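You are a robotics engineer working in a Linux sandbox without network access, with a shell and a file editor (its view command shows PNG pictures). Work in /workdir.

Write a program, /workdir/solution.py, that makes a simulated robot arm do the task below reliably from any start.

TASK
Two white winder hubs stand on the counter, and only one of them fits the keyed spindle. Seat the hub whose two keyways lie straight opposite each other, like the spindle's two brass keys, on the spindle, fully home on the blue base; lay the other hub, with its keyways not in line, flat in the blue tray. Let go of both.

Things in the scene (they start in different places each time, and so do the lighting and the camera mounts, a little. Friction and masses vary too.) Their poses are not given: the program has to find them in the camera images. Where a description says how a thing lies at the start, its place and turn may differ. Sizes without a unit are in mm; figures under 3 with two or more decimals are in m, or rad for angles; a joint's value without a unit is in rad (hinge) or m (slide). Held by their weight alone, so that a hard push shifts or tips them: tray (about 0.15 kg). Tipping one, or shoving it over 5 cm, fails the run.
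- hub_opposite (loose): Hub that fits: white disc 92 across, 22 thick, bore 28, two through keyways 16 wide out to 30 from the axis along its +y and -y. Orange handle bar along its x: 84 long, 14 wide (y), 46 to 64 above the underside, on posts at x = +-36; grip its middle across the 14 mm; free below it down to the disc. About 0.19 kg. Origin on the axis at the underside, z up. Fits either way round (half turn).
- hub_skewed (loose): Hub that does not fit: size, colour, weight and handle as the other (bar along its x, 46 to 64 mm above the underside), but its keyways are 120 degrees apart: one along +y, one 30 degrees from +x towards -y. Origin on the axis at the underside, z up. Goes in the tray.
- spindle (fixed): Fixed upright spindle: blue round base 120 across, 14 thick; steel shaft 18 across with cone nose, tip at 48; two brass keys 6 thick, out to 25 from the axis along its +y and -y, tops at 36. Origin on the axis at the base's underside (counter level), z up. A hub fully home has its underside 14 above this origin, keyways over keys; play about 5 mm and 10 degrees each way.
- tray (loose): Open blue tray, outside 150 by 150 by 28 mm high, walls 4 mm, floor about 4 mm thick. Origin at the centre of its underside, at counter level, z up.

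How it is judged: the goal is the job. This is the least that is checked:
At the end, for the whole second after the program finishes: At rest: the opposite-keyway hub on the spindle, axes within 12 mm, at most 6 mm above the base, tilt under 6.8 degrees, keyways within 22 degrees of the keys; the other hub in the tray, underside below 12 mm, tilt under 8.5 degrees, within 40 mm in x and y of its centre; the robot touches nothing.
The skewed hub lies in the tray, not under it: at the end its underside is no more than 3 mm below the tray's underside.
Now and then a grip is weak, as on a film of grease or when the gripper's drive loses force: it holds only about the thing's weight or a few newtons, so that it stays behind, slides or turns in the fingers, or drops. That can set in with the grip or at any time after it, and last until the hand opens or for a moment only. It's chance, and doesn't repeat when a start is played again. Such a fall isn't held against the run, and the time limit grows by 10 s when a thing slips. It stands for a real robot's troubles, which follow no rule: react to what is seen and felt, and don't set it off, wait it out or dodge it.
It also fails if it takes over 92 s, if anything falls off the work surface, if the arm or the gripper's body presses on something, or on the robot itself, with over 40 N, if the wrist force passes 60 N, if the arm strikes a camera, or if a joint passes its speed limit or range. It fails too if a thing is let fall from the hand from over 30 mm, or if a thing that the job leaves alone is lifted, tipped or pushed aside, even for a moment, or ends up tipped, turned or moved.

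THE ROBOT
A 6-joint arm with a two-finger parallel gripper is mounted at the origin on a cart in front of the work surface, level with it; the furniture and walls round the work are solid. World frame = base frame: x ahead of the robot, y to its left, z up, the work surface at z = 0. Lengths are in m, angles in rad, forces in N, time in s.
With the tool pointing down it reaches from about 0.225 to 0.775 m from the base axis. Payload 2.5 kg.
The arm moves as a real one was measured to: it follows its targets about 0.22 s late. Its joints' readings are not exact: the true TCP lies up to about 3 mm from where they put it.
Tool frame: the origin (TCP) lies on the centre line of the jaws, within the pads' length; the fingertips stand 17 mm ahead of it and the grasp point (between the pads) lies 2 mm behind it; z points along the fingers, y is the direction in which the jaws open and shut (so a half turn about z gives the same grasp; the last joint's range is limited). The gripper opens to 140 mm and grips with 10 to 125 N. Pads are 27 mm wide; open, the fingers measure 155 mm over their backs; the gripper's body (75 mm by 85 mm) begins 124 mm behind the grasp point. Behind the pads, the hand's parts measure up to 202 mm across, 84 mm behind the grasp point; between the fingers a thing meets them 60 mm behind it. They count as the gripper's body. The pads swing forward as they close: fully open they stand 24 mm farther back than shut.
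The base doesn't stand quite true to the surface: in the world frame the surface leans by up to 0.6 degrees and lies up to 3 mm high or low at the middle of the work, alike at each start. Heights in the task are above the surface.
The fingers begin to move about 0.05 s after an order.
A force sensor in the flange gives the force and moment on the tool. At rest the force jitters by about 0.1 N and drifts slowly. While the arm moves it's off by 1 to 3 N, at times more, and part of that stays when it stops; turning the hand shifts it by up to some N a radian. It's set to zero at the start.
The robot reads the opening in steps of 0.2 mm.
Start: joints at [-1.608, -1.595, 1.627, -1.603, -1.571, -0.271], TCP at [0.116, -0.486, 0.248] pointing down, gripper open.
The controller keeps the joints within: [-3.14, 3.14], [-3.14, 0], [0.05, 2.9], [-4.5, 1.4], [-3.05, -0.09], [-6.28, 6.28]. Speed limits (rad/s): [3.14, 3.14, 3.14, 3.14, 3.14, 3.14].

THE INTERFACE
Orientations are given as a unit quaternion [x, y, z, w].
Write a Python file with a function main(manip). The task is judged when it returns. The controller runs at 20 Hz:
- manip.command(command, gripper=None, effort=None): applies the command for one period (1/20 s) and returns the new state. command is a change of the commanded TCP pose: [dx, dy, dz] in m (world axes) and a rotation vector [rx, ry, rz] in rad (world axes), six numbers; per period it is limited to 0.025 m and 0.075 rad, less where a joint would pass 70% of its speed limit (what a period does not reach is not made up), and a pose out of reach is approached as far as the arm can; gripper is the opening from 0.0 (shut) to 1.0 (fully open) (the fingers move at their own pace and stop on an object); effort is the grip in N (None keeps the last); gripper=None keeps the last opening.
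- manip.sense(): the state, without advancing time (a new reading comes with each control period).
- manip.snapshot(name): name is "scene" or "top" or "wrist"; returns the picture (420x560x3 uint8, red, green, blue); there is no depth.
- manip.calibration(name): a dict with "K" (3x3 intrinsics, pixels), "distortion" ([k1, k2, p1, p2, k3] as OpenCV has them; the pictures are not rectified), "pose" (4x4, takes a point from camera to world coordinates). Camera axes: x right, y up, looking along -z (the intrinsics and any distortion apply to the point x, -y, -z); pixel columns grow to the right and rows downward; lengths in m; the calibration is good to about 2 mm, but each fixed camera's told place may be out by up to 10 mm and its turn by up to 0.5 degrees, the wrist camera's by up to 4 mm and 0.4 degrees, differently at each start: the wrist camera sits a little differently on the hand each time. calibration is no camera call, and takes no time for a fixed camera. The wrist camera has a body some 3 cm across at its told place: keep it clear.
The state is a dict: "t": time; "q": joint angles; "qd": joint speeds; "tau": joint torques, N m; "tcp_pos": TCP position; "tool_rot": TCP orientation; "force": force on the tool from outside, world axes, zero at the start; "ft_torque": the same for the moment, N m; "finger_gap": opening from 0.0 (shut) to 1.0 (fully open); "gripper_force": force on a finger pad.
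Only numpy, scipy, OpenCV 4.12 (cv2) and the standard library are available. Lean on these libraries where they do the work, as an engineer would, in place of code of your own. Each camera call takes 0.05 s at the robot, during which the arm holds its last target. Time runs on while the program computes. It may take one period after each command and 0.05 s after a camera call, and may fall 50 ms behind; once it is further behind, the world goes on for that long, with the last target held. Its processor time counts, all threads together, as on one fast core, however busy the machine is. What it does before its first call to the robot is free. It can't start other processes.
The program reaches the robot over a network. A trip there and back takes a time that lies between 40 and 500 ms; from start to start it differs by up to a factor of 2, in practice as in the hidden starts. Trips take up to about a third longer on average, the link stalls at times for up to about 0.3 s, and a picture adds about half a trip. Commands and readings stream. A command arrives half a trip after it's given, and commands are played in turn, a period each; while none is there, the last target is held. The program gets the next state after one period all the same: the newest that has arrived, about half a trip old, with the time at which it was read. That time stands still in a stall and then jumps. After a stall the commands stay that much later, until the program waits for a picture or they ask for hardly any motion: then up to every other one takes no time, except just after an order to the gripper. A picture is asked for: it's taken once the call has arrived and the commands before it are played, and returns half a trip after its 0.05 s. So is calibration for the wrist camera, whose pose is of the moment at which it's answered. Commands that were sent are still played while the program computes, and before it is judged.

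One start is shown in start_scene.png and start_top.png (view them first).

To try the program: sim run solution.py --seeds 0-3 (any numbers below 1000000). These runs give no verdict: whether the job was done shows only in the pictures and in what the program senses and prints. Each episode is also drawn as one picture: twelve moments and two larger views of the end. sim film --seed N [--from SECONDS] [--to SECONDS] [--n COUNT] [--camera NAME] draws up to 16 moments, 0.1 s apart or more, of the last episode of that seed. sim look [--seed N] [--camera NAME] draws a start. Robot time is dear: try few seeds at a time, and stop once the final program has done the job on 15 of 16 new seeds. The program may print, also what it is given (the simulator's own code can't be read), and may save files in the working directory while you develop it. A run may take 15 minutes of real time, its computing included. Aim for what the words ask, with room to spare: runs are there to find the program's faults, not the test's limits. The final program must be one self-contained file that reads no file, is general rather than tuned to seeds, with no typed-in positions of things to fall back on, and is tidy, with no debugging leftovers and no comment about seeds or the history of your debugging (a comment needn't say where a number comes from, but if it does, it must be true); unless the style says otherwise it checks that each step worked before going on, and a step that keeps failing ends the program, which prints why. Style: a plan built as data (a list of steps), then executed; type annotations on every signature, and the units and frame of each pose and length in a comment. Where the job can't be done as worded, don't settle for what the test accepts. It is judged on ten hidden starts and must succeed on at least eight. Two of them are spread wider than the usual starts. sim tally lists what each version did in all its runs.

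View /workdir/start_scene.png

View /workdir/start_top.png

```bash
cd /workdir; ls -la; sim --help; sim run --help; sim look --help; sim film --help; python3 -V; nproc
```

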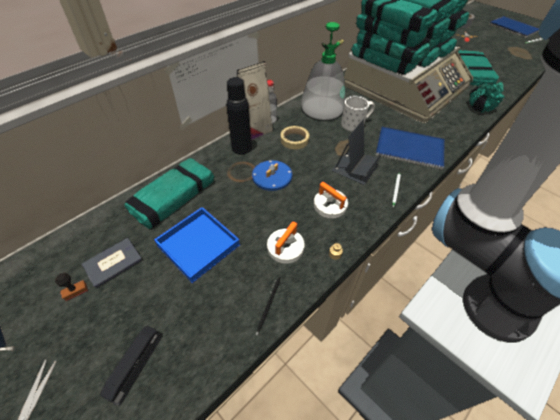

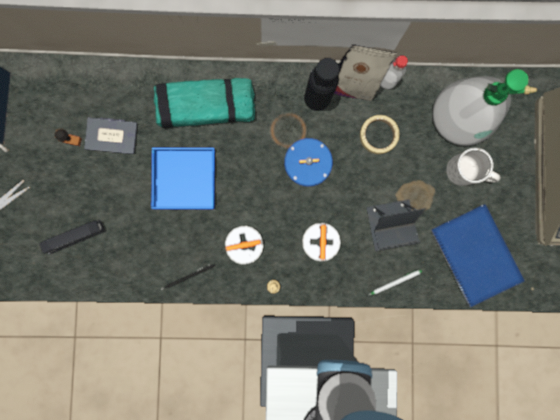

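```text
total 668
drwxr-xr-x  3 agent agent   4096 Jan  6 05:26 .
drwxr-xr-x 23 root  root    4096 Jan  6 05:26 ..
drwxr-xr-x  2 agent agent   4096 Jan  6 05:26 pics
-rw-r--r--  1 agent agent 366987 Jan  1  1970 start_scene.png
-rw-r--r--  1 agent agent 300989 Jan  1  1970 start_top.png
usage: sim [-h] {run,look,film,tally} ...

positional arguments:
  {run,look,film,tally}

options:
  -h, --help            show this help message and exit
usage: sim run [-h] [--seeds SEEDS] [--film] program

positional arguments:
  program

options:
  -h, --help     show this help message and exit
  --seeds SEEDS
  --film
usage: sim look [-h] [--seed SEED] [--camera CAMERA]

options:
  -h, --help       show this help message and exit
  --seed SEED
  --camera CAMERA
usage: sim film [-h] [--seed SEED] [--from START] [--to STOP] [--n N]
                [--camera CAMERA]

options:
  -h, --help       show this help message and exit
  --seed SEED
  --from START
  --to STOP
  --n N
  --camera CAMERA
Python 3.13.15
4
```

```bash
cd /workdir; for s in 1 2 3 4 5 6 7 8; do sim look --seed $s --camera top; done; sim look --seed 1 --camera wrist; sim look --seed 1; ls pics
```

```text
picture: /workdir/pics/look_1.png
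picture: /workdir/pics/look_2.png
picture: /workdir/pics/look_3.png
picture: /workdir/pics/look_4.png
picture: /workdir/pics/look_5.png
picture: /workdir/pics/look_6.png
picture: /workdir/pics/look_7.png
picture: /workdir/pics/look_8.png
picture: /workdir/pics/look_9.png
picture: /workdir/pics/look_10.png
look_1.png
look_10.png
look_2.png
look_3.png
look_4.png
look_5.png
look_6.png
look_7.png
look_8.png
look_9.png
```

```bash
cd /workdir; python3 -c "
import cv2,numpy as np
ims=[cv2.imread(f'pics/look_{i}.png') for i in range(1,11)]
print([i.shape for i in ims])
cv2.imwrite('m.png',np.vstack([np.hstack(ims[0:3]),np.hstack(ims[3:6]),np.hstack(ims[6:9])]))"
```

View /workdir/m.png

```text
[(420, 560, 3), (420, 560, 3), (420, 560, 3), (420, 560, 3), (420, 560, 3), (420, 560, 3), (420, 560, 3), (420, 560, 3), (420, 560, 3), (420, 560, 3)]
```

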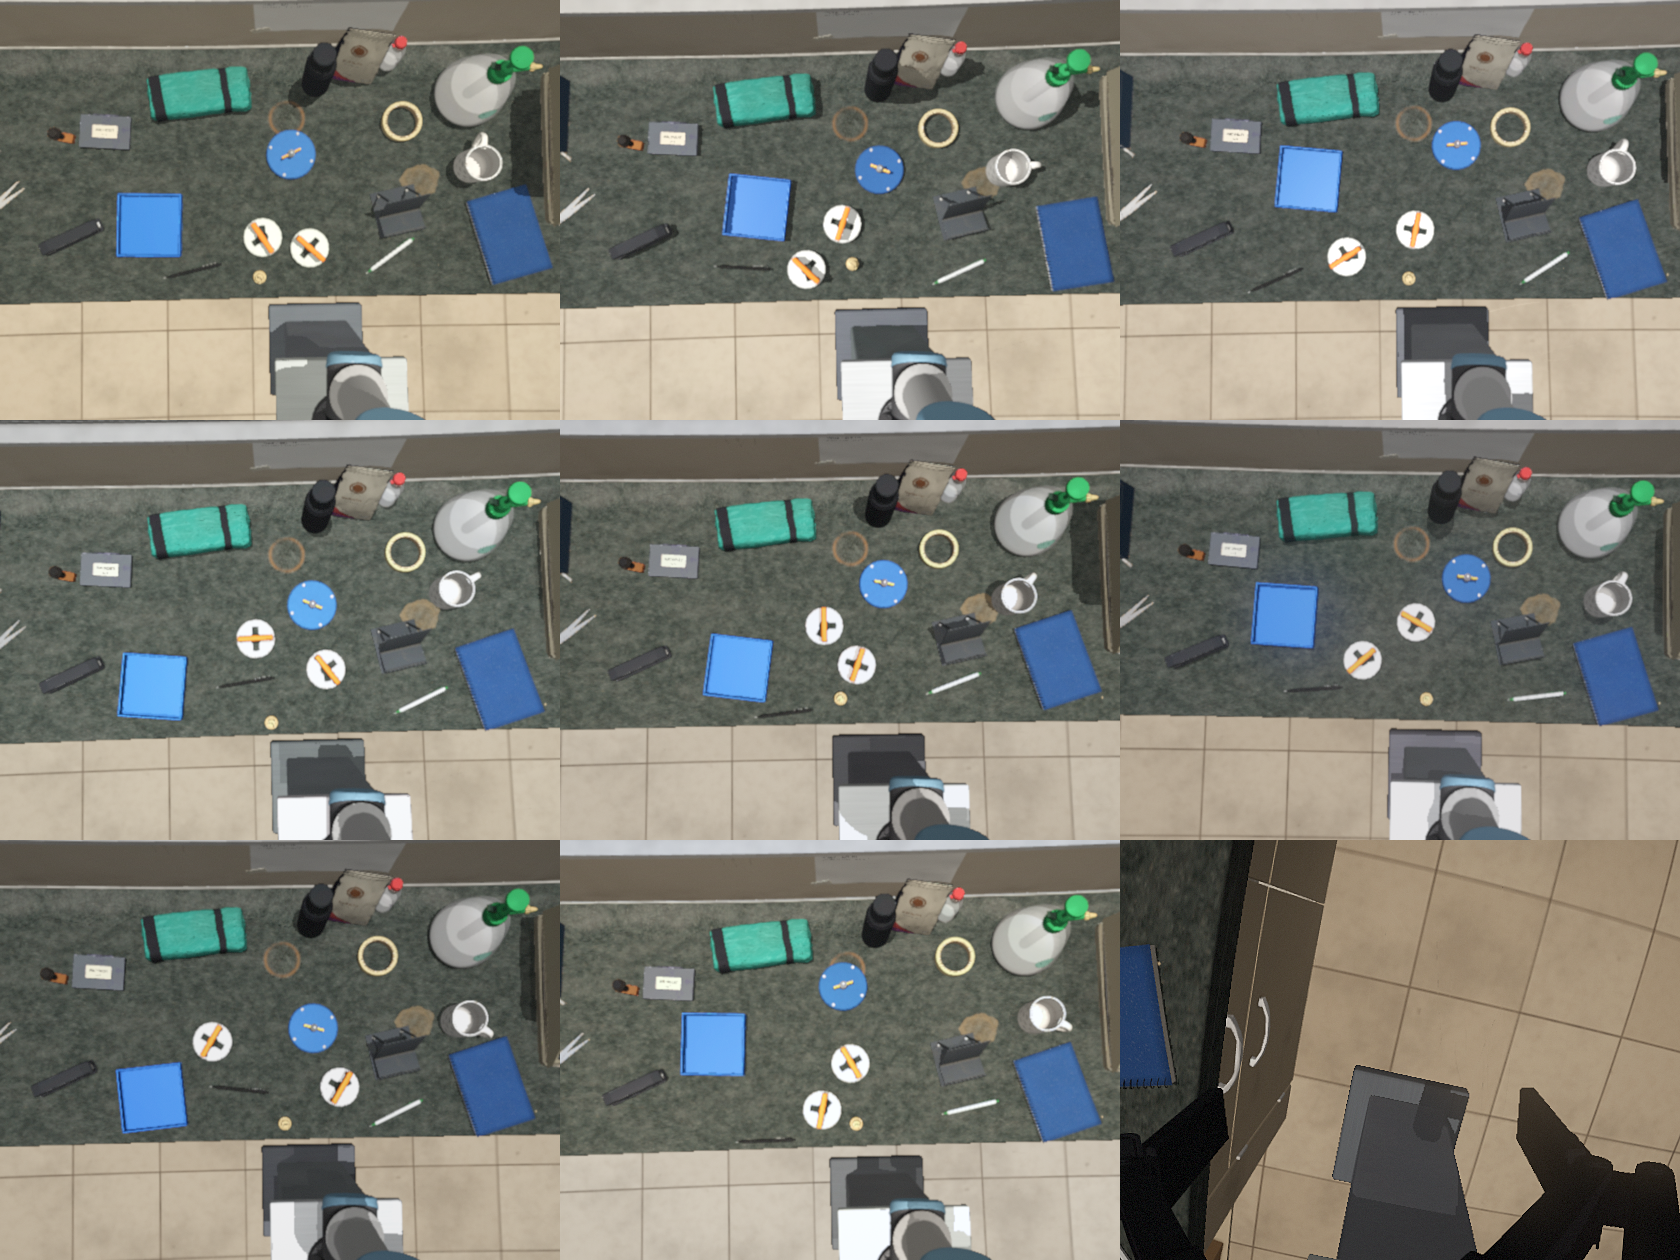

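```bash
cd /workdir; mkdir -p d; cat > probe.py <<'E'
import numpy as np, cv2, pickle
from scipy.spatial.transform import Rotation as R
np.set_printoptions(precision=4,suppress=True)
def main(m):
    s=m.sense(); print(s)
    o={}
    for n in ['top','scene','wrist']:
        c=m.calibration(n); print(n,c, m.sense()['t']); o[n]=(m.snapshot(n),c); print(m.sense()['t'])
    T=np.eye(4);T[:3,:3]=R.from_quat(s['tool_rot']).as_matrix();T[:3,3]=s['tcp_pos']
    print(T);print(np.linalg.inv(T)@c['pose'])
    pickle.dump(o,open('d/p0.pkl','wb'))
E
sim run probe.py --seeds 1; ls d pics
```

```text
seed 1: ran (2.58 s)
  peaks (forces smoothed over 0.04 s; joint_speed as a share of its limit): {'wrist_N': 0.02, 'joint_speed': 0.0}
  printed:
    {'t': 0.0, 'q': array([-1.6083, -1.5945,  1.6272, -1.6035, -1.5708, -0.2713]), 'qd': array([-0.0005, -0.0001, -0.0008,  0.0006,  0.0003,  0.0006]), 'tau': array([ -0.0678, -22.6518, -23.6954,  -2.6397,  -0.0033,   0.0074]), 'tcp_pos': array([ 0.1158, -0.4864,  0.2482]), 'tool_rot': array([ 0.7848, -0.6198, -0.    ,  0.    ]), 'force': array([0., 0., 0.]), 'ft_torque': array([0.0065, 0.0044, 0.0025]), 'gripper_force': 0.0, 'finger_gap': 0.9997499999999999}
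    top {'K': array([[549.3739,   0.    , 275.3827],
           [  0.    , 549.3739, 207.8967],
           [  0.    ,   0.    ,   1.    ]]), 'distortion': array([0.0641, 0.    , 0.    , 0.    , 0.    ]), 'pose': array([[-0.0192,  0.9994, -0.0288,  0.474 ],
           [-0.9998, -0.019 ,  0.0063,  0.1719],
           [ 0.0057,  0.0289,  0.9996,  1.3446],
           [ 0.    ,  0.    ,  0.    ,  1.    ]])} 0.0
    0.2583
    scene {'K': array([[330.5521,   0.    , 274.8409],
           [  0.    , 330.5521, 209.5865],
           [  0.    ,   0.    ,   1.    ]]), 'distortion': array([-0.0314,  0.    ,  0.    ,  0.    ,  0.    ]), 'pose': array([[-0.6994,  0.5287, -0.481 ,  0.1365],
           [-0.7147, -0.5247,  0.4624,  0.5831],
           [-0.0079,  0.6672,  0.7448,  0.6844],
           [ 0.    ,  0.    ,  0.    ,  1.    ]])} 0.2583
    0.6083
    wrist {'K': array([[454.0783,   0.    , 284.2407],
           [  0.    , 454.0783, 206.4761],
           [  0.    ,   0.    ,   1.    ]]), 'distortion': array([-0.142,  0.   ,  0.   ,  0.   ,  0.   ]), 'pose': array([[-0.9726,  0.2254,  0.057 ,  0.1218],
           [-0.2325, -0.9435, -0.236 , -0.5679],
           [ 0.0006, -0.2428,  0.9701,  0.4542],
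           [ 0.    ,  0.    ,  0.    ,  1.    ]])} 0.8083
    1.175
    [[ 0.2317 -0.9728 -0.      0.1158]
     [-0.9728 -0.2317 -0.     -0.4864]
     [ 0.      0.     -1.      0.2482]
     [ 0.      0.      0.      1.    ]]
    [[ 0.0009  0.9701  0.2428  0.0807]
     [ 1.     -0.0007 -0.0008  0.0131]
     [-0.0006  0.2428 -0.9701 -0.206 ]
     [ 0.      0.      0.      1.    ]]
1 run
d:
p0.pkl

pics:
look_1.png
look_10.png
look_2.png
look_3.png
look_4.png
look_5.png
look_6.png
look_7.png
look_8.png
look_9.png
```

```bash
cd /workdir; cat > probe.py <<'E'
import numpy as np, cv2, pickle, time
from scipy.spatial.transform import Rotation as R
np.set_printoptions(precision=4,suppress=True,linewidth=200)
def bp(c,uv,z):
    p=cv2.undistortPoints(np.array(uv,float).reshape(-1,1,2),c['K'],c['distortion']).reshape(-1,2)
    d=np.c_[p[:,0],-p[:,1],-np.ones(len(p))]@c['pose'][:3,:3].T
    o=c['pose'][:3,3]; return o+d*((z-o[2])/d[:,2:3])
def down(y): return R.from_euler('z',y)*R.from_euler('x',np.pi)
def main(m):
    s=m.sense(); P=[s['tcp_pos'].copy(),R.from_quat(s['tool_rot'])]
    log=[];shots=[]
    def cmd(d,**k):
        s=m.command(d,**k); log.append((P[0].copy(),s)); return s
    def mv(p,yaw,v=0.3,g=None,e=None,hold=14):
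        dp=np.array(p)-P[0]; dr=(down(yaw)*P[1].inv()).as_rotvec()
        T=max(1.57*np.linalg.norm(dp)/v,1.57*np.linalg.norm(dr)/1.2,0.5); n=int(np.ceil(T*20))
        u=np.diff((1-np.cos(np.linspace(0,np.pi,n+1)))/2)
        for a in u:
            P[0]=P[0]+dp*a; cmd(np.r_[dp,dr]*a,gripper=g,effort=e)
        P[1]=down(yaw)
        for i in range(hold): s=cmd(np.zeros(6))
        if hold: print('t',s['t'],'err',s['tcp_pos']-P[0],(R.from_quat(s['tool_rot'])*P[1].inv()).as_rotvec(),s['force'],s['finger_gap'],s['gripper_force'])
    def shot(tag,n='wrist'):
        im=m.snapshot(n); c=m.calibration(n); s=m.sense(); shots.append((tag,im,c,s))
        if n=='wrist':
            T=np.eye(4);T[:3,:3]=R.from_quat(s['tool_rot']).as_matrix();T[:3,3]=s['tcp_pos']
            X=np.linalg.inv(T)@c['pose']; print(tag,X[:3,3],X[:3,2])
        return im,c
    im,c=shot('top','top'); shot('scene','scene')
    h=cv2.cvtColor(im,cv2.COLOR_RGB2HSV)
    def blobs(mask,z,amin):
        n,l,st,ce=cv2.connectedComponentsWithStats(mask.astype(np.uint8)); o=[]
        for i in range(1,n):
            if st[i,4]>amin:
                v,u=np.nonzero(l==i); w=bp(c,np.c_[u,v],z); ce=w.mean(0)
                if .25<ce[0]<.7 and -.15<ce[1]<.6:
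                    e=np.linalg.eigh(np.cov(w[:,:2].T))[1][:,1]; o.append((st[i,4],ce,np.arctan(e[1]/e[0])))
        return sorted(o,key=lambda a:-a[0])
    hubs=blobs((h[...,0]>5)&(h[...,0]<25)&(h[...,1]>130)&(h[...,2]>170),.064,100)[:2]
    blue=blobs((h[...,0]>98)&(h[...,0]<120)&(h[...,1]>130)&(h[...,2]>90),.014,900)
    print(hubs,blue)
    tray,sp=blue[0][1],blue[1][1]
    mv([.36,-.1,.27],0,hold=0)
    mv([sp[0],sp[1],.17],0); shot('sp')
    mv([sp[0],sp[1],.11],0); shot('sp2')
    mv([sp[0],sp[1],.17],0,hold=0)
    mv([tray[0],tray[1],.17],0); shot('tray')
    for a,p,y in hubs:
        mv([p[0],p[1],.17],y,g=1); shot('hub')
        mv([p[0],p[1],.12],y,g=.45); shot('hub2')
        mv([p[0],p[1],.17],y,hold=0)
    mv([p[0],p[1],.057],y,v=.12); shot('pre')
    mv([p[0],p[1],.057],y,g=0,e=60,hold=20); shot('grip')
    mv([p[0],p[1],.12],y,v=.12); shot('held');shot('top2','top'); shot('scene2','scene')
    mv([p[0],p[1],.057],y,v=.08)
    mv([p[0],p[1],.057],y,g=.4)
    mv([p[0],p[1],.15],y); shot('after')
    pickle.dump((shots,log),open(f'd/p_{int(abs(sp[1])*1e5)}.pkl','wb'))
E
sim run probe.py --seeds 2; ls d
```

```text
seed 2: ran (32.22 s)
  peaks (forces smoothed over 0.04 s; joint_speed as a share of its limit): {'wrist_N': 5.92, 'joint_speed': 0.39}
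  printed:
    [(np.int32(175), array([0.3862, 0.2388, 0.064 ]), np.float64(0.7750301229176622)), (np.int32(150), array([0.4961, 0.1493, 0.064 ]), np.float64(-0.345480095129026))] [(np.int32(3807), array([0.5442, 0.3595, 0.014 ]), np.float64(0.26747108190206476)), (np.int32(1583), array([0.6283, 0.0529, 0.014 ]), np.float64(-0.4060851414242134))]
    t 5.2167 err [-0.0001 -0.0001  0.    ] [-0.  0.  0.] [-1.0462  2.3555 -0.0808] 0.9997499999999999 0.0
    sp [ 0.0807  0.0131 -0.206 ] [ 0.2428 -0.0008 -0.9701]
    t 6.7833 err [-0.     -0.      0.0002] [0. 0. 0.] [-0.5416  2.2277 -0.0076] 0.9997499999999999 0.0
    sp2 [ 0.0807  0.0131 -0.206 ] [ 0.2428 -0.0008 -0.9701]
    t 10.0583 err [ 0.     -0.0001 -0.    ] [ 0. -0.  0.] [-0.4584  2.0716 -0.2089] 0.9997499999999999 0.0
    tray [ 0.0807  0.0131 -0.206 ] [ 0.2428 -0.0008 -0.9701]
    t 12.175 err [0.0002 0.0001 0.    ] [ 0.     -0.     -0.0008] [-1.5644  3.4255 -0.2449] 0.9997499999999999 0.0
    hub [ 0.0807  0.0131 -0.206 ] [ 0.2428 -0.0008 -0.9701]
    t 13.7417 err [-0.     -0.      0.0002] [-0.  0.  0.] [-2.0481  3.1597 -0.0799] 0.44949999999999996 0.0
    hub2 [ 0.0807  0.0131 -0.206 ] [ 0.2428 -0.0008 -0.9701]
    t 16.8083 err [-0.0001  0.0001  0.    ] [ 0.     -0.      0.0006] [-0.101   1.8952 -0.2234] 0.9997499999999999 0.0
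    hub [ 0.0807  0.0131 -0.206 ] [ 0.2428 -0.0008 -0.9701]
    t 18.3833 err [-0.     -0.      0.0001] [-0.  0. -0.] [0.3379 2.1851 0.9467] 0.44949999999999996 0.0
    hub2 [ 0.0807  0.0131 -0.206 ] [ 0.2428 -0.0008 -0.9701]
    t 21.45 err [-0.     -0.      0.0002] [-0.  0.  0.] [-0.2203  1.8243  0.1734] 0.44949999999999996 0.0
    pre [ 0.0807  0.0131 -0.206 ] [ 0.2428 -0.0008 -0.9701]
    t 23.3583 err [0.0002 0.     0.0003] [ 0.0001 -0.0008  0.    ] [0.0269 2.2115 3.7778] 0.08192857142857142 60.81643581390381
    grip [ 0.0807  0.0131 -0.206 ] [ 0.2428 -0.0008 -0.9701]
    t 25.2667 err [-0.0001 -0.     -0.0002] [-0.      0.0003  0.    ] [ 0.3213  2.0391 -2.1874] 0.08192857142857142 60.27074575424194
    held [ 0.0807  0.0131 -0.206 ] [ 0.2428 -0.0008 -0.9701]
    t 28.0833 err [0.0001 0.     0.0003] [-0.     -0.0003  0.    ] [-2.1148  2.1034  5.5736] 0.08192857142857142 60.98335146903992
    t 29.2917 err [ 0. -0.  0.] [-0. -0.  0.] [0.1958 2.0313 0.402 ] 0.3996785714285714 0.0
    t 30.4917 err [ 0.      0.     -0.0003] [ 0.     -0.0001  0.    ] [-0.2097  1.7184 -0.3601] 0.3996785714285714 0.0
    after [ 0.0807  0.0131 -0.206 ] [ 0.2428 -0.0008 -0.9701]
seed 2 drawn, picture: /workdir/pics/film_2_2.png
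1 run
p0.pkl
p_5290.pkl
```

```bash
cd /workdir; python3 -c "
import cv2,numpy as np,pickle
sh,log=pickle.load(open('d/p_5290.pkl','rb'))
ims=[s[1][...,::-1] for s in sh[2:]]
print([s[0] for s in sh[2:]])
ims=ims[:9]+[ims[9],ims[10],ims[13]]
cv2.imwrite('m.png',np.vstack([np.hstack(ims[i:i+3]) for i in (0,3,6,9)]))
for p,s in log[-175:-30:2]: print(round(s['t'],2),p[2].round(4),s['tcp_pos'][2].round(4),s['force'].round(2),s['ft_torque'].round(3),round(s['finger_gap'],3),round(s['gripper_force'],1))
"
```

View /workdir/m.png

View /workdir/pics/film_2_2.png

```text
['sp', 'sp2', 'tray', 'hub', 'hub2', 'hub', 'hub2', 'pre', 'grip', 'held', 'top2', 'scene2', 'after']
Traceback (most recent call last):
  File "<string>", line 6, in <module>
    ims=ims[:9]+[ims[9],ims[10],ims[13]]
                                ~~~^^^^
IndexError: list index out of range
```

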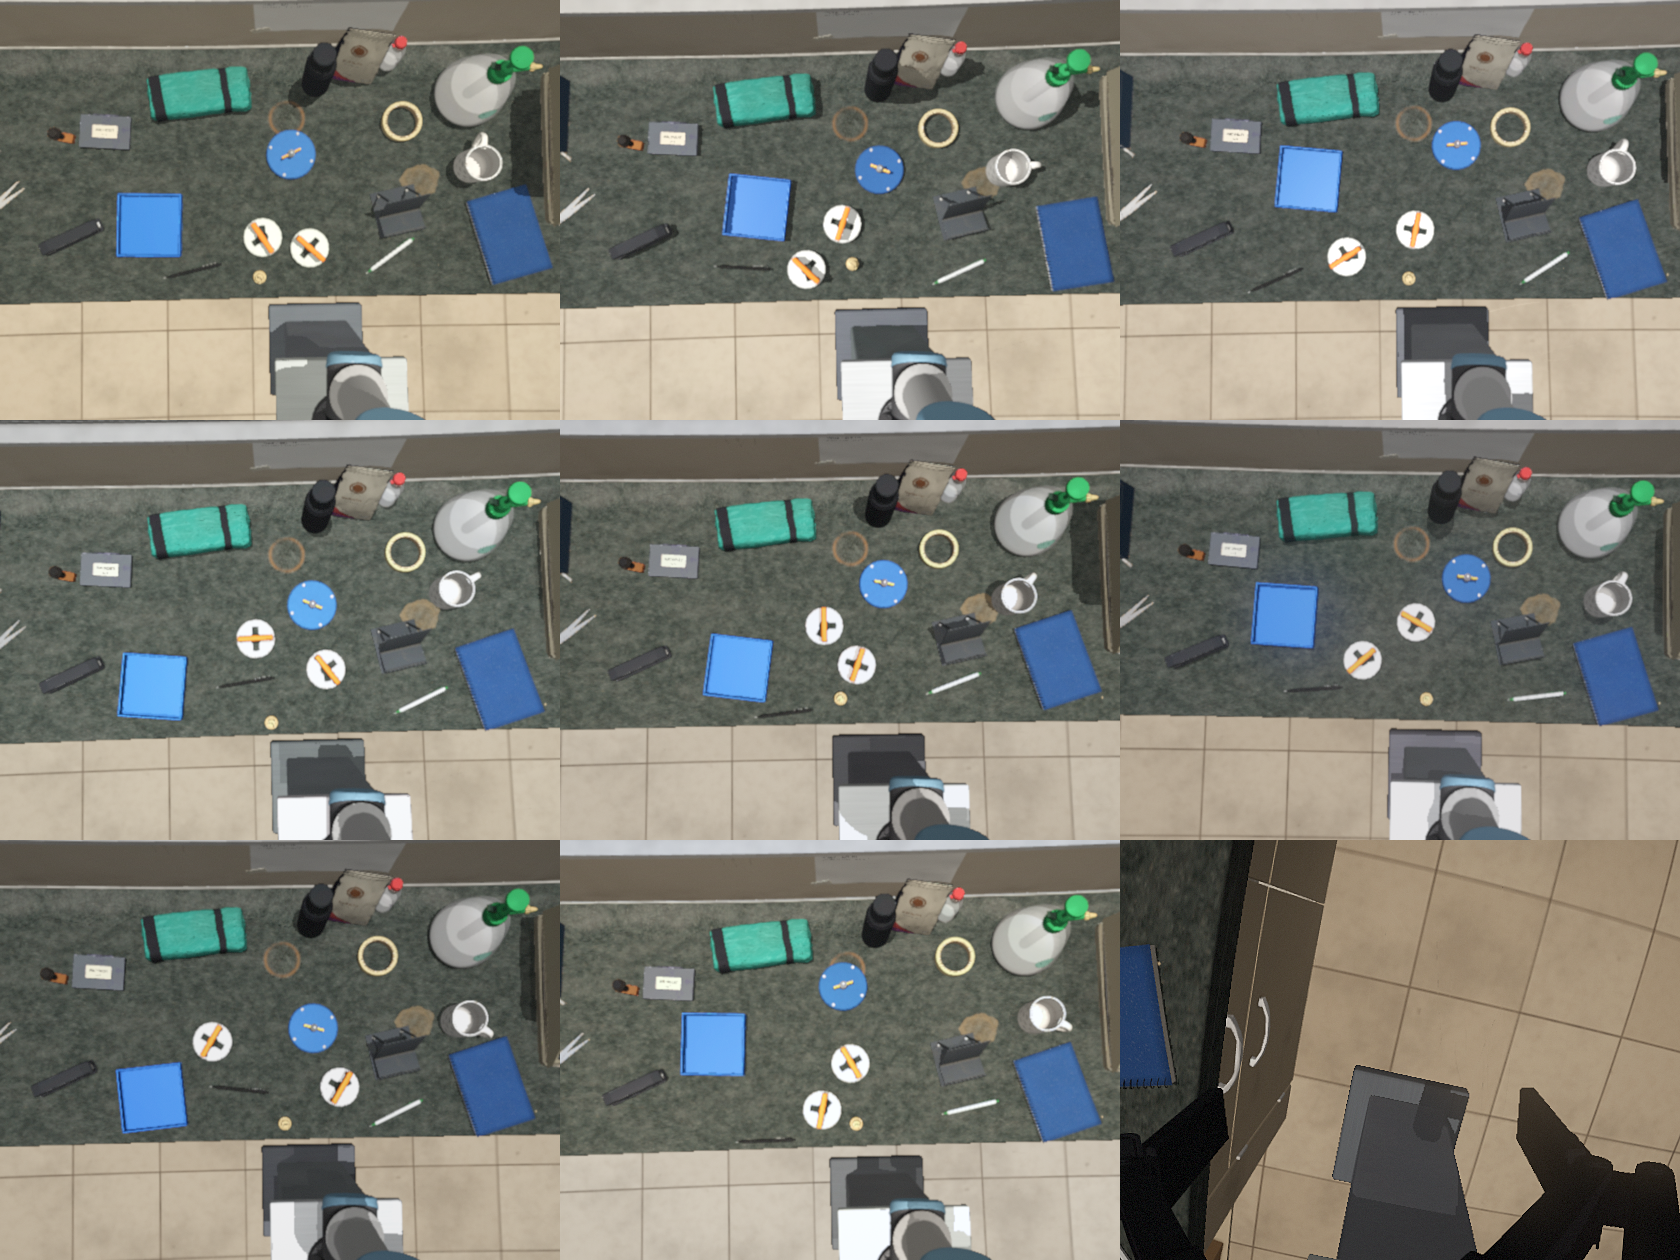

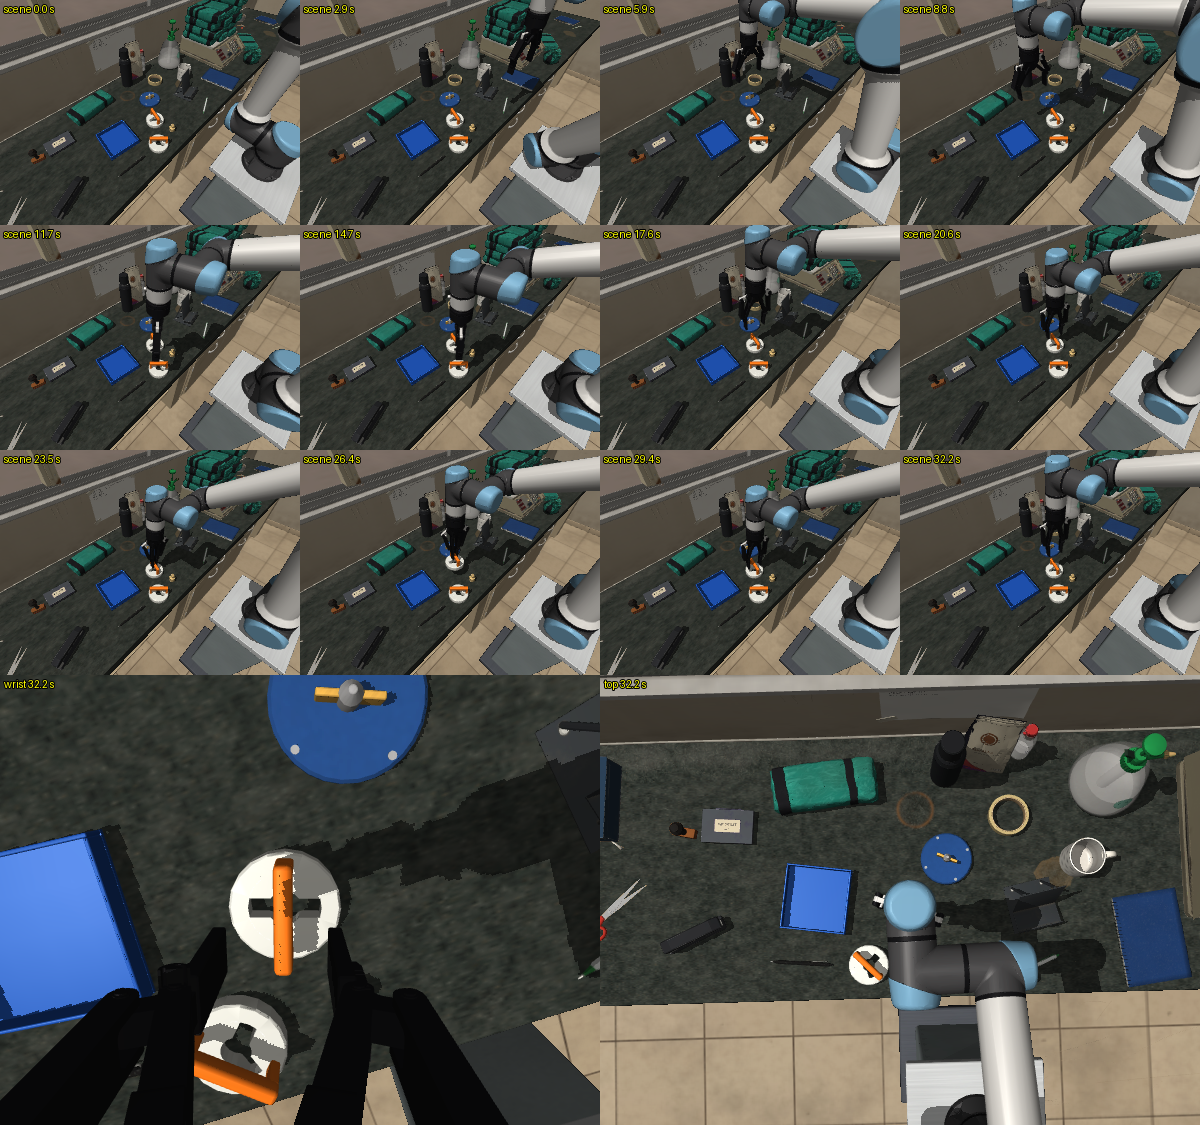

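```bash
cd /workdir; python3 -c "
import cv2,numpy as np,pickle
sh,log=pickle.load(open('d/p_5290.pkl','rb'))
ims=[s[1][...,::-1] for s in sh[2:]]
ims=ims[:9]+[ims[9],ims[10],ims[11]]
cv2.imwrite('m.png',np.vstack([np.hstack(ims[i:i+3]) for i in (0,3,6,9)]))
for p,s in log[-175:-30:2]: print(round(s['t'],2),p[2].round(4),s['tcp_pos'][2].round(4),s['force'].round(2),s['ft_torque'].round(3),round(s['finger_gap'],3),round(s['gripper_force'],1))
"
```

View /workdir/m.png

```text
20.14 0.096 0.1483 [0.34 2.18 0.62] [-0.023 -0.002 -0.01 ] 0.449 0.0
20.25 0.0852 0.1379 [0.5  2.01 0.27] [-0.014 -0.001 -0.012] 0.449 0.0
20.35 0.0757 0.1272 [0.2  1.21 0.09] [-0.005 -0.008 -0.005] 0.449 0.0
20.45 0.0678 0.116 [0.05 1.77 0.66] [-0.022  0.002 -0.011] 0.449 0.0
20.55 0.0619 0.1046 [ 0.23  2.07 -0.09] [-0.019 -0.003 -0.013] 0.449 0.0
20.65 0.0582 0.0936 [0.03 2.9  0.25] [-0.021  0.014 -0.016] 0.449 0.0
20.74 0.057 0.0842 [-0.24  2.23  0.53] [-0.02   0.    -0.018] 0.449 0.0
20.85 0.057 0.0746 [-0.08  1.7  -0.09] [-0.01   0.004 -0.013] 0.449 0.0
20.95 0.057 0.0676 [ 0.1   1.77 -0.09] [-0.017  0.002 -0.009] 0.449 0.0
21.05 0.057 0.0624 [-0.05  2.84  0.09] [-0.026 -0.002 -0.014] 0.449 0.0
21.15 0.057 0.0594 [-0.3   1.66  0.04] [-0.021  0.003 -0.005] 0.449 0.0
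21.25 0.057 0.058 [-0.42  2.03  0.12] [-0.014 -0.004 -0.02 ] 0.449 0.0
21.35 0.057 0.0574 [-0.1   2.08  0.2 ] [-0.007 -0.003 -0.014] 0.449 0.0
21.45 0.057 0.0572 [-0.22  1.82  0.17] [-0.019  0.001 -0.007] 0.449 0.0
21.95 0.057 0.057 [0.1  2.05 0.11] [-0.019 -0.005 -0.016] 0.449 0.0
22.06 0.057 0.057 [ 0.19  1.89 -0.13] [-0.017 -0.006 -0.014] 0.421 0.0
22.16 0.057 0.057 [-0.23  1.72  0.  ] [-0.014  0.001 -0.009] 0.246 0.0
22.26 0.057 0.0572 [-0.31  0.79  3.  ] [-0.143 -0.033 -0.008] 0.082 60.8
22.36 0.057 0.0573 [-0.15  2.03  3.77] [ 0.06   0.059 -0.016] 0.082 60.8
22.46 0.057 0.0573 [-0.15  2.03  3.95] [ 0.058  0.064 -0.013] 0.082 60.8
22.56 0.057 0.0573 [-0.11  2.14  3.74] [ 0.067  0.056 -0.017] 0.082 60.8
22.66 0.057 0.0573 [0.07 2.14 3.71] [ 0.058  0.064 -0.015] 0.082 60.8
22.76 0.057 0.0573 [-0.07  1.99  3.87] [ 0.066  0.061 -0.008] 0.082 60.8
22.86 0.057 0.0573 [-0.06  2.2   3.82] [ 0.06   0.066 -0.018] 0.082 60.8
22.96 0.057 0.0573 [-0.35  2.11  3.6 ] [ 0.054  0.058 -0.015] 0.082 60.8
23.05 0.057 0.0573 [-0.24  2.13  3.94] [ 0.062  0.065 -0.011] 0.082 60.8
23.16 0.057 0.0573 [-0.16  2.08  3.84] [ 0.049  0.065 -0.011] 0.082 60.8
23.26 0.057 0.0573 [-0.27  2.1   3.79] [ 0.061  0.061 -0.012] 0.082 60.8
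23.36 0.057 0.0573 [0.03 2.21 3.78] [ 0.055  0.061 -0.015] 0.082 60.8
23.82 0.0591 0.0573 [-0.08  1.98  3.82] [ 0.055  0.069 -0.029] 0.082 60.8
23.92 0.0652 0.0573 [0.02 1.96 3.39] [ 0.061 -0.015 -0.012] 0.082 60.8
24.01 0.0745 0.0574 [-0.05  1.96 -1.98] [-0.01   0.    -0.016] 0.082 60.3
24.12 0.0856 0.0596 [ 0.34  2.01 -2.17] [-0.019 -0.014 -0.014] 0.082 60.3
24.21 0.0971 0.064 [ 0.41  1.77 -1.98] [-0.008 -0.009 -0.013] 0.082 60.3
24.32 0.1075 0.0723 [-0.15  1.32 -2.59] [-0.014 -0.014 -0.015] 0.082 60.3
24.42 0.1153 0.082 [-0.63  1.56 -1.52] [-0.019 -0.021 -0.018] 0.082 60.3
24.52 0.1195 0.0915 [-0.42  1.68 -1.88] [-0.01  -0.011 -0.018] 0.082 60.3
24.62 0.12 0.1008 [ 0.24  1.66 -2.07] [-0.012 -0.011 -0.009] 0.082 60.3
24.72 0.12 0.109 [-0.38  1.37 -2.12] [-0.013 -0.026 -0.015] 0.082 60.3
24.82 0.12 0.1146 [-0.44  2.02 -1.64] [-0.007 -0.018 -0.015] 0.082 60.3
24.92 0.12 0.1176 [ 0.31  1.75 -1.9 ] [-0.013 -0.019 -0.008] 0.082 60.3
25.02 0.12 0.1189 [ 0.11  1.97 -1.86] [-0.006 -0.014 -0.011] 0.082 60.3
25.12 0.12 0.1195 [ 0.2   1.94 -2.1 ] [-0.01  -0.004 -0.007] 0.082 60.3
25.22 0.12 0.1197 [ 0.31  2.05 -2.3 ] [-0.001 -0.019 -0.015] 0.082 60.3
26.19 0.1198 0.1199 [ 0.28  1.8  -2.25] [-0.01  -0.012 -0.013] 0.082 60.3
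26.29 0.1178 0.1199 [ 0.09  1.95 -2.18] [-0.008 -0.022 -0.009] 0.082 60.3
26.38 0.114 0.1198 [ 0.01  1.67 -2.33] [-0.002 -0.016 -0.012] 0.082 60.3
26.49 0.1086 0.1193 [-0.24  1.72 -1.98] [-0.004 -0.023 -0.011] 0.082 60.3
26.59 0.1019 0.1176 [-0.25  1.35 -1.53] [-0.007 -0.017 -0.014] 0.082 60.3
26.69 0.0944 0.1144 [ 0.03  1.59 -1.05] [-0.018 -0.017 -0.017] 0.082 60.3
26.79 0.0865 0.1096 [-0.11  1.71 -0.2 ] [-0.032 -0.009 -0.006] 0.082 60.3
26.89 0.0788 0.1037 [ 0.21  1.63 -1.09] [-0.014 -0.008 -0.012] 0.082 60.3
26.99 0.0716 0.0967 [-0.76  2.52 -1.8 ] [-0.014 -0.007 -0.016] 0.082 60.3
27.09 0.0655 0.0893 [-0.2   2.06 -1.74] [-0.021 -0.013 -0.015] 0.082 60.3
27.19 0.0609 0.0818 [ 0.33  1.65 -1.89] [-0.023 -0.01  -0.018] 0.082 60.3
27.29 0.058 0.0748 [-0.37  1.88 -1.72] [-0.019 -0.015 -0.017] 0.082 60.3
27.39 0.057 0.0685 [-0.24  1.94 -1.74] [-0.017 -0.018 -0.002] 0.082 60.3
27.48 0.057 0.0639 [ 0.04  1.22 -1.63] [-0.015 -0.019 -0.014] 0.082 60.3
27.58 0.057 0.0604 [-0.1   1.7  -2.05] [-0.022 -0.    -0.013] 0.082 60.3
27.69 0.057 0.0583 [ 0.14  2.23 -1.29] [-0.027 -0.012 -0.008] 0.082 60.3
27.78 0.057 0.0575 [ 0.17  2.05 -1.  ] [-0.026 -0.004 -0.015] 0.082 60.3
27.89 0.057 0.0573 [-1.49  1.88  4.06] [-0.079  0.53  -0.023] 0.082 60.8
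27.98 0.057 0.0573 [-1.86  2.06  4.84] [-0.088  0.685 -0.017] 0.082 60.9
28.08 0.057 0.0573 [-2.11  2.1   5.57] [-0.104  0.742 -0.002] 0.082 61.0
28.19 0.057 0.0573 [-1.96  1.9   5.69] [-0.106  0.776 -0.013] 0.082 61.0
28.28 0.057 0.0572 [ 0.11  2.18 -0.95] [ 0.002 -0.037 -0.015] 0.099 9.5
28.39 0.057 0.057 [0.19 2.17 0.4 ] [-0.021  0.01  -0.012] 0.286 0.0
28.49 0.057 0.057 [-0.08  2.18  0.26] [-0.021  0.007 -0.013] 0.4 0.0
28.59 0.057 0.057 [0.11 1.97 0.23] [-0.019 -0.007 -0.013] 0.4 0.0
28.69 0.057 0.057 [0.25 2.1  0.31] [-0.02  -0.005 -0.011] 0.4 0.0
28.79 0.057 0.057 [0.26 2.15 0.5 ] [-0.021 -0.001 -0.017] 0.4 0.0
28.88 0.057 0.057 [0.03 2.13 0.42] [-0.009  0.005 -0.007] 0.4 0.0
28.98 0.057 0.057 [0.14 2.26 0.49] [-0.016  0.014 -0.005] 0.4 0.0
```

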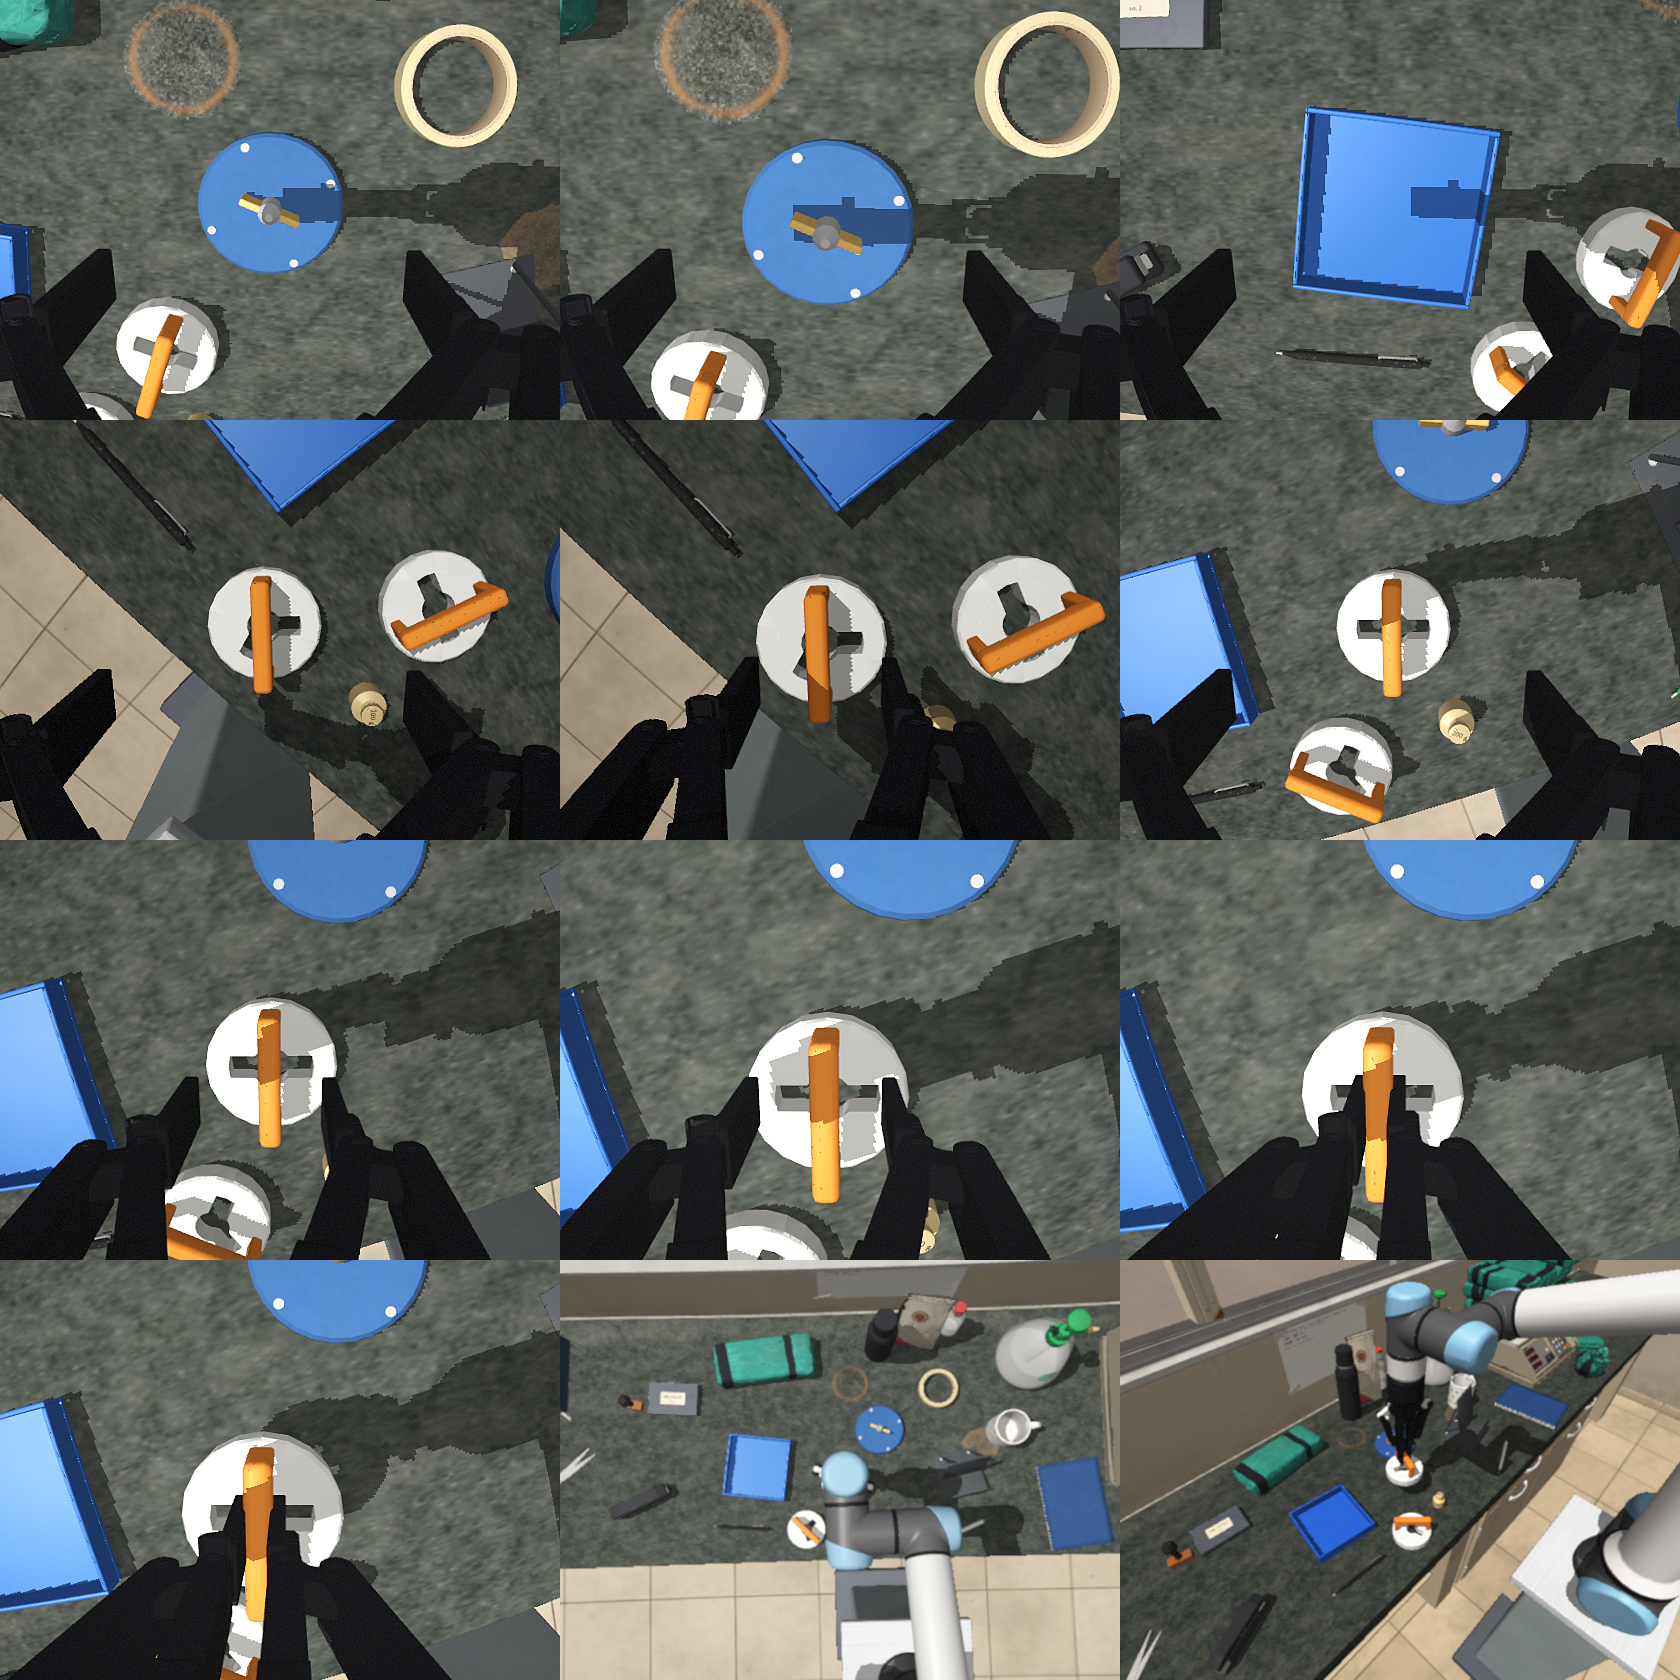

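```bash
cd /workdir; cat > a.py <<'E'
import cv2,numpy as np,pickle
np.set_printoptions(precision=3,suppress=True)
sh,log=pickle.load(open('d/p_5290.pkl','rb'))
def ray(c,uv):
    p=cv2.undistortPoints(np.array(uv,float).reshape(-1,1,2),c['K'],c['distortion']).ravel()
    d=c['pose'][:3,:3]@[p[0],-p[1],-1]; return c['pose'][:3,3],d/np.linalg.norm(d)
def tri(a,b):
    (o,d),(p,e)=a,b; t=np.linalg.lstsq(np.c_[d,-e],p-o,rcond=None)[0]; return o+d*t[0],p+e*t[1]
big=lambda i,f=2:cv2.resize(sh[i][1][...,::-1],None,fx=f,fy=f,interpolation=cv2.INTER_CUBIC)
crop=lambda i,x,y:cv2.resize(sh[i][1][y-110:y+110,x-110:x+110,::-1],(560,560),interpolation=cv2.INTER_NEAREST)
cv2.imwrite('m.png',np.vstack([np.hstack([big(0),big(1)]),np.hstack([crop(3,266,222),crop(6,262,230),crop(9,266,265),crop(11,262,265)])]))
def hs(i,pts):
    h=cv2.cvtColor(sh[i][1],cv2.COLOR_RGB2HSV)
    for n,(u,v) in pts.items(): print(i,n,sh[i][1][v,u],h[v,u])
hs(2,dict(key=(248,201),key2=(291,221),blue=(240,170),blueS=(320,205),cnt=(100,200),bar=(155,380),post=(172,328),w=(135,325),ws=(190,370),side=(165,301),tape=(400,80),ring=(130,50)))
hs(3,dict(key=(242,226),key2=(292,243)))
hs(6,dict(bar=(256,220),barS=(258,285),w=(220,220),ws=(290,260),side=(262,159),cnt=(400,100),floor=(50,200),fing=(100,350),wt=(378,295)))
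hs(4,dict(tray=(330,140),tray2=(440,260),wall=(305,200)))
E
python3 a.py
```

View /workdir/m.png

```text
2 key [192 156  85] [ 20 142 192]
2 key2 [190 154  86] [ 20 140 190]
2 blue [ 90 143 212] [107 147 212]
2 blueS [ 47  81 126] [107 160 126]
2 cnt [100 103  97] [ 45  15 103]
2 bar [255 188  76] [ 19 179 255]
2 post [149  85  32] [ 14 200 149]
2 w [255 255 255] [  0   0 255]
2 ws [237 236 229] [ 26   9 237]
2 side [145 144 140] [ 24   9 145]
2 tape [174 158 121] [ 21  78 174]
2 ring [159 133 107] [ 15  83 159]
3 key [196 164  90] [ 21 138 196]
3 key2 [139 111  60] [ 19 145 139]
6 bar [225 138  48] [ 15 201 225]
6 barS [137  72  20] [ 13 218 137]
6 w [220 219 214] [ 25   7 220]
6 ws [125 125 120] [ 30  10 125]
6 side [213 212 206] [ 26   8 213]
6 cnt [64 67 60] [43 27 67]
6 floor [166 150 129] [ 17  57 166]
6 fing [ 9  7 17] [126 150  17]
6 wt [73 63 43] [ 20 105  73]
4 tray [ 83 154 242] [107 168 242]
4 tray2 [77 78 74] [38 13 78]
4 wall [ 46  85 153] [109 178 153]
```

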